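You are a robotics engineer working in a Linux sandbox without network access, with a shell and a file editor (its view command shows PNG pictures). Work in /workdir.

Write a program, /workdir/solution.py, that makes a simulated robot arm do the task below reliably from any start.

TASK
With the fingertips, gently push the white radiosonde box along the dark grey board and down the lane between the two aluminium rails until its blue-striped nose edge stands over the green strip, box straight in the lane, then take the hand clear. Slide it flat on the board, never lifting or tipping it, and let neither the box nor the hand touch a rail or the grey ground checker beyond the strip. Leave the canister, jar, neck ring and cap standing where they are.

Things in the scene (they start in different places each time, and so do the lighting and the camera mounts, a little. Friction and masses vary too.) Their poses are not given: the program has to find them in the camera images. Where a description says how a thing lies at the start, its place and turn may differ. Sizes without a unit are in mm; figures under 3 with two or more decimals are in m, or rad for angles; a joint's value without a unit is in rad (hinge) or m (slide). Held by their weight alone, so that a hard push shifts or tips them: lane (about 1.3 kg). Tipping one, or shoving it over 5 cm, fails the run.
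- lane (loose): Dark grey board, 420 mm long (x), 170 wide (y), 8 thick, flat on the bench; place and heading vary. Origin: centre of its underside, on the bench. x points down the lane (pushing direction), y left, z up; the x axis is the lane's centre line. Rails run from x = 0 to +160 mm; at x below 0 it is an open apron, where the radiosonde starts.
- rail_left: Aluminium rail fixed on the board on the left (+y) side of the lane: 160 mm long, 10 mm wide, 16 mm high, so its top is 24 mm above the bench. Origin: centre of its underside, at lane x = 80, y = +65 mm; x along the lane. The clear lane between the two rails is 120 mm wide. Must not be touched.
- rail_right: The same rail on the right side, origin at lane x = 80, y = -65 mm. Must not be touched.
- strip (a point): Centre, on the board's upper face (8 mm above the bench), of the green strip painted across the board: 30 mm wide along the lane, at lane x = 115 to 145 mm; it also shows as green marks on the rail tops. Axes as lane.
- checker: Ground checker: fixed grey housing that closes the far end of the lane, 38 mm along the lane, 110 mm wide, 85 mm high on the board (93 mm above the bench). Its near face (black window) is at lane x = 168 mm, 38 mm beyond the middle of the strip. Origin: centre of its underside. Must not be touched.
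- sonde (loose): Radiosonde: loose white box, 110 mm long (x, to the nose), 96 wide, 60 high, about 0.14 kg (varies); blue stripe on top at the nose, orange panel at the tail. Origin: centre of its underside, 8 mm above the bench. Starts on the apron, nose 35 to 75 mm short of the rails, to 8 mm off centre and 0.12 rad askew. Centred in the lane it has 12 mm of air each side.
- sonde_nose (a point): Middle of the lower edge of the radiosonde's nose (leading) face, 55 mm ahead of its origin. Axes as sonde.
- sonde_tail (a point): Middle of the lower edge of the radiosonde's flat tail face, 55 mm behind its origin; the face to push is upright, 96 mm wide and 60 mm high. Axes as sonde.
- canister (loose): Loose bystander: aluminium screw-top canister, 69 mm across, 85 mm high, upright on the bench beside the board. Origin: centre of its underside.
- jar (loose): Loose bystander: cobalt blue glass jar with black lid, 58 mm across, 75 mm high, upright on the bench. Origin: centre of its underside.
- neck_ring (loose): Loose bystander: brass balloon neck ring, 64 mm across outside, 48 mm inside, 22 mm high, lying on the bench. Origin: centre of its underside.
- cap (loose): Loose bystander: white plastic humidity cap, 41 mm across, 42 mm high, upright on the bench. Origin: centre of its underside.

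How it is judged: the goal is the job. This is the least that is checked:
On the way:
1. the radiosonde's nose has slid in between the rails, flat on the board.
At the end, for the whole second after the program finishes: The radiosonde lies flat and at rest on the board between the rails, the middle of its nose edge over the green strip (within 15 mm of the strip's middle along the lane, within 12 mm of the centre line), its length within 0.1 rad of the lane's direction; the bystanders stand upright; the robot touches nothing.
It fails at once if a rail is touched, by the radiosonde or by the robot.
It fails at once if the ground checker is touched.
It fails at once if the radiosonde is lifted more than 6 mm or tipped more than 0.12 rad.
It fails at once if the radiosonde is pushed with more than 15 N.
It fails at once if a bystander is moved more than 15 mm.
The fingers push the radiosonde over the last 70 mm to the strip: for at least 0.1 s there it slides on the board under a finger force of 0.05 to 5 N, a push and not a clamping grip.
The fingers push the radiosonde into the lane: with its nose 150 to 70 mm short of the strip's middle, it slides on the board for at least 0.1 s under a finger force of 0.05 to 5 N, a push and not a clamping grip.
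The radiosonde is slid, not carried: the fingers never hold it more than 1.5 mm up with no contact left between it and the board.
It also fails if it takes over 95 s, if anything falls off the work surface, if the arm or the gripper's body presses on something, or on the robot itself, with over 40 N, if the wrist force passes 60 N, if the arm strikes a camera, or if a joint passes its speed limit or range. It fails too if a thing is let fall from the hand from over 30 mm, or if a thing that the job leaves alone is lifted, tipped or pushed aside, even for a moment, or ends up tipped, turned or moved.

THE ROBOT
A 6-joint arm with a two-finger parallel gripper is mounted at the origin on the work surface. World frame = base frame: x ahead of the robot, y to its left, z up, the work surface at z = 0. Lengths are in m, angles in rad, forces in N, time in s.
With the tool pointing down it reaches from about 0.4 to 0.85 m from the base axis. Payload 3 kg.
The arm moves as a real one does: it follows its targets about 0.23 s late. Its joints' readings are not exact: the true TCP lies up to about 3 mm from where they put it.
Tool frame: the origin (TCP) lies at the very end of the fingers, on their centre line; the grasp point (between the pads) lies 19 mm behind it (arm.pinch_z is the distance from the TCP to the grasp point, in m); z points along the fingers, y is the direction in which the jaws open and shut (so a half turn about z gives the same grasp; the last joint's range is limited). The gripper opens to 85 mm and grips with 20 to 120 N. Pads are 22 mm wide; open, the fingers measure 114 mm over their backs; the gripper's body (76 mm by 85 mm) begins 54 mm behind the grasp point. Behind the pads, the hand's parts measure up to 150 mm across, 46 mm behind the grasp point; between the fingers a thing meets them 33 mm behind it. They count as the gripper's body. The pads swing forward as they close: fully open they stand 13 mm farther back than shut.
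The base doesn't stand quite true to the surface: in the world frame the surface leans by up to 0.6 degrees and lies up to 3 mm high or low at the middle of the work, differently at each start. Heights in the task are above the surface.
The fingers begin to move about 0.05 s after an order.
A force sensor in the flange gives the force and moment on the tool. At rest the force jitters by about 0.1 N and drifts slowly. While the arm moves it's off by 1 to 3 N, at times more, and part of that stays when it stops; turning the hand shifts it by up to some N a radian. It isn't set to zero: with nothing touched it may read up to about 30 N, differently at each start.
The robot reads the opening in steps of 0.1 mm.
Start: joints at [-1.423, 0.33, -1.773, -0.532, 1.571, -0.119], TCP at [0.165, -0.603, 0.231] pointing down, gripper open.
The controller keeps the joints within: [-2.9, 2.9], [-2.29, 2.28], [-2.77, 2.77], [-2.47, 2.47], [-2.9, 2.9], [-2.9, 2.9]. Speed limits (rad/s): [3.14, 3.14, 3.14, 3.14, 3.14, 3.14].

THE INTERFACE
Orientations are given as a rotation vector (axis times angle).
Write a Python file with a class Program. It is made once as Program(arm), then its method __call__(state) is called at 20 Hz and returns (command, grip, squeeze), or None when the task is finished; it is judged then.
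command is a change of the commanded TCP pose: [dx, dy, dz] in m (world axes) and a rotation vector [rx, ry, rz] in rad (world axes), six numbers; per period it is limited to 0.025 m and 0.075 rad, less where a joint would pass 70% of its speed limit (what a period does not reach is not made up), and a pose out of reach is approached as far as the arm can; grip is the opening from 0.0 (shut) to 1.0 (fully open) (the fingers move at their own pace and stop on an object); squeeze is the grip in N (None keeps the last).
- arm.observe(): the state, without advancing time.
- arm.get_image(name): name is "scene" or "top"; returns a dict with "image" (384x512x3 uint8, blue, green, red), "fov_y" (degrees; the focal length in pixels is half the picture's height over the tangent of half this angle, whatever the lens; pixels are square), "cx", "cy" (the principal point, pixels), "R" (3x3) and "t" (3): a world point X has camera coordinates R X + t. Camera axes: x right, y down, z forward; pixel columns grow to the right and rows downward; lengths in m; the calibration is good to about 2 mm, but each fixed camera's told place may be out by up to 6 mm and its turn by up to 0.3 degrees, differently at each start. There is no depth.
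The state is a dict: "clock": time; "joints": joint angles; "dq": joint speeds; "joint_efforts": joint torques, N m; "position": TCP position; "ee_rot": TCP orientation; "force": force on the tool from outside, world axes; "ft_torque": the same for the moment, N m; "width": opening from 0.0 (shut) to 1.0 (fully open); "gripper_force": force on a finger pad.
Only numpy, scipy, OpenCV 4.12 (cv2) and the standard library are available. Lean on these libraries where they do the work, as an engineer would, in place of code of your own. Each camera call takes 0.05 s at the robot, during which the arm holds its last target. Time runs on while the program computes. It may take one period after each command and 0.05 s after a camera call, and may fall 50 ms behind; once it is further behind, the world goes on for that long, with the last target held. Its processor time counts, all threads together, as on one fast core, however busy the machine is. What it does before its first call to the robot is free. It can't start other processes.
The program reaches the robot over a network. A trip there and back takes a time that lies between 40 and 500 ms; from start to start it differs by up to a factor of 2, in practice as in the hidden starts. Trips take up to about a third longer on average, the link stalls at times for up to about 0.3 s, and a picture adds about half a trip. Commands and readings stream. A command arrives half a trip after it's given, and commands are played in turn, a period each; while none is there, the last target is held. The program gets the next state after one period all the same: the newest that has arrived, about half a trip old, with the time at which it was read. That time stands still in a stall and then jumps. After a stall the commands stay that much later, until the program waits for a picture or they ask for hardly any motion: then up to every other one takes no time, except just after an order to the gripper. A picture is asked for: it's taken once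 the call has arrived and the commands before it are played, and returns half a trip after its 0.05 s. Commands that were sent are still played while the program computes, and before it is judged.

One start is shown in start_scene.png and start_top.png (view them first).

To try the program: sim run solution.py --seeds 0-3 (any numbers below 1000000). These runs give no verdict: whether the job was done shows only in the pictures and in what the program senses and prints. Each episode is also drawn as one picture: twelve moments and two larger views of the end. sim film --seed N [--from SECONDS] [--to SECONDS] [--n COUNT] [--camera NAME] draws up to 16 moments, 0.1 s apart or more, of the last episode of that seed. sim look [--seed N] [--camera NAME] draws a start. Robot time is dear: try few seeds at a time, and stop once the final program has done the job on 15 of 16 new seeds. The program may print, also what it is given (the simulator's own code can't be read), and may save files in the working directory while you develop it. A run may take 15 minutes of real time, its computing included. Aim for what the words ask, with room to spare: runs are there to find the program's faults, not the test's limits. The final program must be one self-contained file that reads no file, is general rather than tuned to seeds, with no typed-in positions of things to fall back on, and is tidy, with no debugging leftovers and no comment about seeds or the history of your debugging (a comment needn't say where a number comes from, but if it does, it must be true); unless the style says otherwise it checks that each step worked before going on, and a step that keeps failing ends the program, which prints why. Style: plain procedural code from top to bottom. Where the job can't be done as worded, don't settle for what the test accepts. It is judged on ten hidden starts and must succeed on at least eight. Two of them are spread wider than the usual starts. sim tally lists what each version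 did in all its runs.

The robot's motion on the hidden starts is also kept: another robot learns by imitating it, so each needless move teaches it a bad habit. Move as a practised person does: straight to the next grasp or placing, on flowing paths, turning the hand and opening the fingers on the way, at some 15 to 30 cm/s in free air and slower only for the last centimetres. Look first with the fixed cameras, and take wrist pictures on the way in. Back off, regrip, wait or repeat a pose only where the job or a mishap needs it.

View /workdir/start_scene.png

View /workdir/start_top.png

```bash
cd /workdir; ls -la; sim --help; sim run --help; sim look --help; python3 -V; nproc
```

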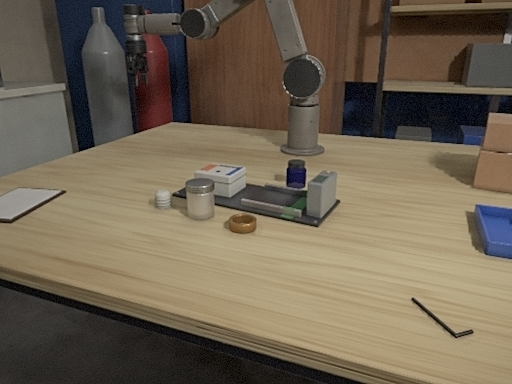

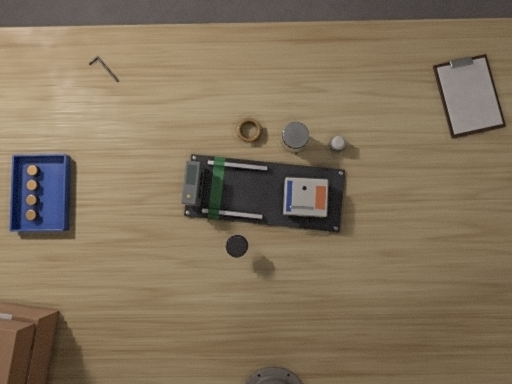

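```text
total 520
drwxr-xr-x  3 agent agent   4096 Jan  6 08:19 .
drwxr-xr-x 23 root  root    4096 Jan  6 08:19 ..
drwxr-xr-x  2 agent agent   4096 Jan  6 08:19 pics
-rw-r--r--  1 agent agent 273798 Jan  1  1970 start_scene.png
-rw-r--r--  1 agent agent 243083 Jan  1  1970 start_top.png
usage: sim [-h] {run,look,film,tally} ...

positional arguments:
  {run,look,film,tally}

options:
  -h, --help            show this help message and exit
usage: sim run [-h] [--seeds SEEDS] [--film] program

positional arguments:
  program

options:
  -h, --help     show this help message and exit
  --seeds SEEDS
  --film
usage: sim look [-h] [--seed SEED] [--camera CAMERA]

options:
  -h, --help       show this help message and exit
  --seed SEED
  --camera CAMERA
Python 3.13.15
4
```

```bash
cd /workdir; mkdir -p data; cat > cap.py <<'E'
import numpy as np, pickle, time, os
class Program:
    def __init__(s, arm):
        s.arm=arm
        print([a for a in dir(arm) if not a.startswith('_')], arm.pinch_z)
    def __call__(s, st):
        d={'st':st}
        for n in ('top','scene'):
            d[n]=s.arm.get_image(n); print(s.arm.observe()['clock'])
        d['top2']=s.arm.get_image('top')
        print(st)
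        for n in ('top','scene'):
            c=d[n]; print({k:v for k,v in c.items() if k!='image'}, -np.array(c['R']).T@c['t'])
        pickle.dump(d,open('data/c%d.pkl'%time.time_ns(),'wb'))
        return None
E
sim run cap.py --seeds 0-5; ls data pics
```

```text
seed 0: ran (3.85 s)
  peaks (forces smoothed over 0.04 s; joint_speed as a share of its limit): {'wrist_N': 0.02, 'joint_speed': 0.0}
  printed:
    ['PlanningError', 'get_image', 'observe', 'pinch_z'] 0.0187
    0.5583
    1.4583
    {'clock': 0.0, 'joints': array([-1.42298375,  0.33038082, -1.77326956, -0.53166886,  1.57079948,
           -0.11901675]), 'dq': array([ 1.27515139e-03, -8.76388336e-04, -2.67381117e-03, -1.17727578e-03,
           -2.15940678e-03,  9.01159253e-05]), 'joint_efforts': array([-5.33569433e-02, -4.91362669e+01,  2.30371540e+01, -5.65753594e+00,
            4.09416987e-05,  5.25388152e-03]), 'position': array([ 0.16474271, -0.60265237,  0.23073645]), 'ee_rot': array([-2.49653645e+00,  1.90570342e+00,  1.33143726e-03]), 'force': array([  4.31043309,   7.65366522, -12.77963766]), 'ft_torque': array([ 0.2634066 , -0.02336574,  0.0763052 ]), 'gripper_force': 0.0, 'width': 0.9998126463700234}
    {'fov_y': 47.76586473584122, 'cx': 259.5396449709334, 'cy': 186.41145073384118, 'R': array([[-0.00734259, -0.99996681, -0.00353002],
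           [-0.9946672 ,  0.00766676, -0.1028513 ],
           [ 0.10287495,  0.002756  , -0.99469048]]), 't': array([0.00632529, 0.55482015, 1.12621973])} [ 4.36048047e-01 -1.03244378e-03  1.17732634e+00]
    {'fov_y': 51.6363074395602, 'cx': 254.0238911739356, 'cy': 186.84533875131262, 'R': array([[-0.39169232,  0.91999723,  0.01349912],
           [ 0.34191638,  0.15916165, -0.92615374],
           [-0.85420742, -0.35815173, -0.37690452]]), 't': array([ 0.19520274, -0.15458083,  1.53005017])} [1.43629334 0.39300749 0.43088214]
seed 1: ran (3.68 s)
  peaks (forces smoothed over 0.04 s; joint_speed as a share of its limit): {'wrist_N': 0.02, 'joint_speed': 0.0}
  printed:
    ['PlanningError', 'get_image', 'observe', 'pinch_z'] 0.0187
    0.525
    1.4083
    {'clock': 0.0, 'joints': array([-1.42316842,  0.33038843, -1.77327967, -0.53167671,  1.57080014,
           -0.11899617]), 'dq': array([-0.00048763,  0.00049715, -0.00220985, -0.00013278,  0.00292973,
            0.00238281]), 'joint_efforts': array([ 3.29525149e-01, -3.74433902e+01,  2.29889899e+01, -5.65251315e+00,
            2.32130906e-02,  1.23288703e-02]), 'position': array([ 0.1646312 , -0.60268032,  0.23072846]), 'ee_rot': array([-2.49633497e+00,  1.90595512e+00,  1.34171652e-03]), 'force': array([ 0.96543152, -7.74634763, -3.30754075]), 'ft_torque': array([0.02955746, 0.00300002, 0.02420722]), 'gripper_force': 0.0, 'width': 0.9998126463700234}
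    {'fov_y': 47.76586473584122, 'cx': 259.5396449709334, 'cy': 186.41145073384118, 'R': array([[-2.00967615e-02, -9.99795473e-01, -2.26537648e-03],
           [-9.94351441e-01,  2.02234169e-02, -1.04193210e-01],
           [ 1.04217713e-01,  1.58634272e-04, -9.94554495e-01]]), 't': array([0.02806288, 0.55017189, 1.14549026])} [0.42824781 0.01674907 1.19664024]
    {'fov_y': 51.6363074395602, 'cx': 254.0238911739356, 'cy': 186.84533875131262, 'R': array([[-0.36416854,  0.93126838,  0.01097606],
           [ 0.31762467,  0.13526729, -0.93851869],
           [-0.87549748, -0.33829271, -0.34505391]]), 't': array([ 0.17254846, -0.15193069,  1.52038078])} [1.4421832  0.37419607 0.38012963]
seed 2: ran (3.68 s)
  peaks (forces smoothed over 0.04 s; joint_speed as a share of its limit): {'wrist_N': 0.01, 'joint_speed': 0.0}
  printed:
    ['PlanningError', 'get_image', 'observe', 'pinch_z'] 0.0187
    0.5333
    1.3167
    {'clock': 0.0, 'joints': array([-1.4229124 ,  0.33038831, -1.77327567, -0.53166944,  1.57079381,
           -0.11898964]), 'dq': array([-0.00075848, -0.00116974,  0.00178525,  0.00109333,  0.00151995,
           -0.00205992]), 'joint_efforts': array([-1.43048568e-01, -3.72768276e+01,  2.30484083e+01, -5.65877375e+00,
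           -9.90136014e-04, -9.54251760e-03]), 'position': array([ 0.16478406, -0.60263827,  0.23072886]), 'ee_rot': array([-2.49657465e+00,  1.90564519e+00,  1.35236590e-03]), 'force': array([ -0.32792119,  -2.58195494, -11.08686615]), 'ft_torque': array([ 0.04871935, -0.16839729,  0.03973885]), 'gripper_force': 0.0, 'width': 0.9998126463700234}
    {'fov_y': 47.76586473584122, 'cx': 259.5396449709334, 'cy': 186.41145073384118, 'R': array([[ 0.01451198, -0.99970596,  0.01942646],
           [-0.99385948, -0.01655308, -0.10940441],
           [ 0.10969381, -0.0177195 , -0.99380747]]), 't': array([-0.00481415,  0.55676452,  1.14645968])} [0.42765604 0.02471812 1.20036621]
    {'fov_y': 51.6363074395602, 'cx': 254.0238911739356, 'cy': 186.84533875131262, 'R': array([[-0.39673145,  0.91777782, -0.01697134],
           [ 0.34571521,  0.13226536, -0.92897087],
           [-0.85034414, -0.37441921, -0.36976358]]), 't': array([ 0.21831209, -0.16950799,  1.54006096])} [1.45479457 0.39868644 0.41569551]
seed 3: ran (3.18 s)
  peaks (forces smoothed over 0.04 s; joint_speed as a share of its limit): {'wrist_N': 0.02, 'joint_speed': 0.0}
  printed:
    ['PlanningError', 'get_image', 'observe', 'pinch_z'] 0.0187
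    0.4167
    1.025
    {'clock': 0.0, 'joints': array([-1.42282498,  0.33038732, -1.77328258, -0.53167066,  1.57081392,
           -0.11900019]), 'dq': array([-0.00131778,  0.00128203,  0.00039613,  0.00151344, -0.00072354,
           -0.00142036]), 'joint_efforts': array([-3.93775470e-01, -4.93229583e+01,  2.29856773e+01, -5.63868917e+00,
           -1.69814937e-03, -1.88618034e-03]), 'position': array([ 0.16484091, -0.60262086,  0.23072629]), 'ee_rot': array([-2.49665395e+00,  1.90551219e+00,  1.33568423e-03]), 'force': array([3.74935075, 0.28972321, 0.94548193]), 'ft_torque': array([-0.0149403 , -0.04662392,  0.03942326]), 'gripper_force': 0.0, 'width': 0.9998126463700234}
    {'fov_y': 47.76586473584122, 'cx': 259.5396449709334, 'cy': 186.41145073384118, 'R': array([[ 0.02346081, -0.99966491, -0.01093861],
           [-0.99588138, -0.02241071, -0.08785241],
           [ 0.08757783,  0.01295464, -0.99607344]]), 't': array([0.0157926 , 0.53469247, 1.15593028])} [0.4308859  0.01279548 1.19853822]
    {'fov_y': 51.6363074395602, 'cx': 254.0238911739356, 'cy': 186.84533875131262, 'R': array([[-0.38716132,  0.92197044, -0.00875281],
           [ 0.35215406,  0.13909261, -0.9255489 ],
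           [-0.85211128, -0.36141907, -0.37852691]]), 't': array([ 0.2104238 , -0.17471055,  1.53456534])} [1.45061342 0.3849176  0.42101292]
seed 4: ran (3.48 s)
  peaks (forces smoothed over 0.04 s; joint_speed as a share of its limit): {'wrist_N': 0.02, 'joint_speed': 0.0}
  printed:
    ['PlanningError', 'get_image', 'observe', 'pinch_z'] 0.0187
    0.55
    1.2083
    {'clock': 0.0, 'joints': array([-1.42314315,  0.3303888 , -1.77327662, -0.53166445,  1.57080194,
           -0.11900065]), 'dq': array([-0.00023307,  0.00076135, -0.0012649 , -0.00148089, -0.00132507,
            0.00063627]), 'joint_efforts': array([ 2.52911920e-01, -4.93837723e+01,  2.29619252e+01, -5.64805633e+00,
           -4.16534573e-03, -7.30119602e-03]), 'position': array([ 0.1646466 , -0.60267449,  0.23072692]), 'ee_rot': array([-2.49635698e+00,  1.90591315e+00,  1.35055358e-03]), 'force': array([-9.67695476, -1.08663157, -2.76775642]), 'ft_torque': array([-0.05109622,  0.26674116,  0.09600625]), 'gripper_force': 0.0, 'width': 0.9998126463700234}
    {'fov_y': 47.76586473584122, 'cx': 259.5396449709334, 'cy': 186.41145073384118, 'R': array([[ 0.01190948, -0.99984688, -0.0128214 ],
           [-0.99391402, -0.01043256, -0.1096635 ],
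           [ 0.10951294,  0.0140494 , -0.99388607]]), 't': array([0.01545283, 0.5558241 , 1.14874432])} [0.42645495 0.00510996 1.20287273]
    {'fov_y': 51.6363074395602, 'cx': 254.0238911739356, 'cy': 186.84533875131262, 'R': array([[-0.37760725,  0.92593437, -0.00763577],
           [ 0.32081145,  0.12308637, -0.93911115],
           [-0.86861543, -0.35706482, -0.34352866]]), 't': array([ 0.17103345, -0.13247394,  1.55150302])} [1.4547421  0.41192714 0.40988396]
seed 5: ran (3.68 s)
  peaks (forces smoothed over 0.04 s; joint_speed as a share of its limit): {'wrist_N': 0.02, 'joint_speed': 0.0}
  printed:
    ['PlanningError', 'get_image', 'observe', 'pinch_z'] 0.0187
    0.5667
    1.3583
    {'clock': 0.0, 'joints': array([-1.42294632,  0.33037968, -1.77328023, -0.5316824 ,  1.5708049 ,
           -0.11901059]), 'dq': array([ 8.48520468e-04,  2.91033100e-03, -1.26496613e-03, -1.97789297e-03,
            8.97154600e-04,  7.99869242e-05]), 'joint_efforts': array([-9.69014011e-02, -3.72516393e+01,  2.30533149e+01, -5.65042844e+00,
           -1.45568166e-02,  6.13534026e-03]), 'position': array([ 0.16476634, -0.60264503,  0.23073493]), 'ee_rot': array([-2.49656539e+00,  1.90566375e+00,  1.32101265e-03]), 'force': array([ 1.48892379, -8.90673554, -1.83644894]), 'ft_torque': array([-0.62023962, -0.04906986, -0.28071493]), 'gripper_force': 0.0, 'width': 0.9998126463700234}
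    {'fov_y': 47.76586473584122, 'cx': 259.5396449709334, 'cy': 186.41145073384118, 'R': array([[-0.01616704, -0.99983156,  0.00868748],
           [-0.99504417,  0.01523586, -0.09825971],
           [ 0.09811079, -0.010233  , -0.99512289]]), 't': array([0.01436286, 0.54265801, 1.13840147])} [0.42851142 0.01774184 1.186046  ]
    {'fov_y': 51.6363074395602, 'cx': 254.0238911739356, 'cy': 186.84533875131262, 'R': array([[-0.39928647,  0.91635625,  0.02935189],
           [ 0.31851847,  0.16866723, -0.93279009],
           [-0.85971873, -0.36310134, -0.35922293]]), 't': array([ 0.21596945, -0.13713713,  1.52690469])} [1.44262295 0.37964672 0.41423992]
6 run
data:
c1799223628389573817.pkl
c1799223629090388776.pkl
c1799223629465416085.pkl
c1799223629727125558.pkl
c1799223639859025845.pkl
c1799223640376735377.pkl

pics:
```

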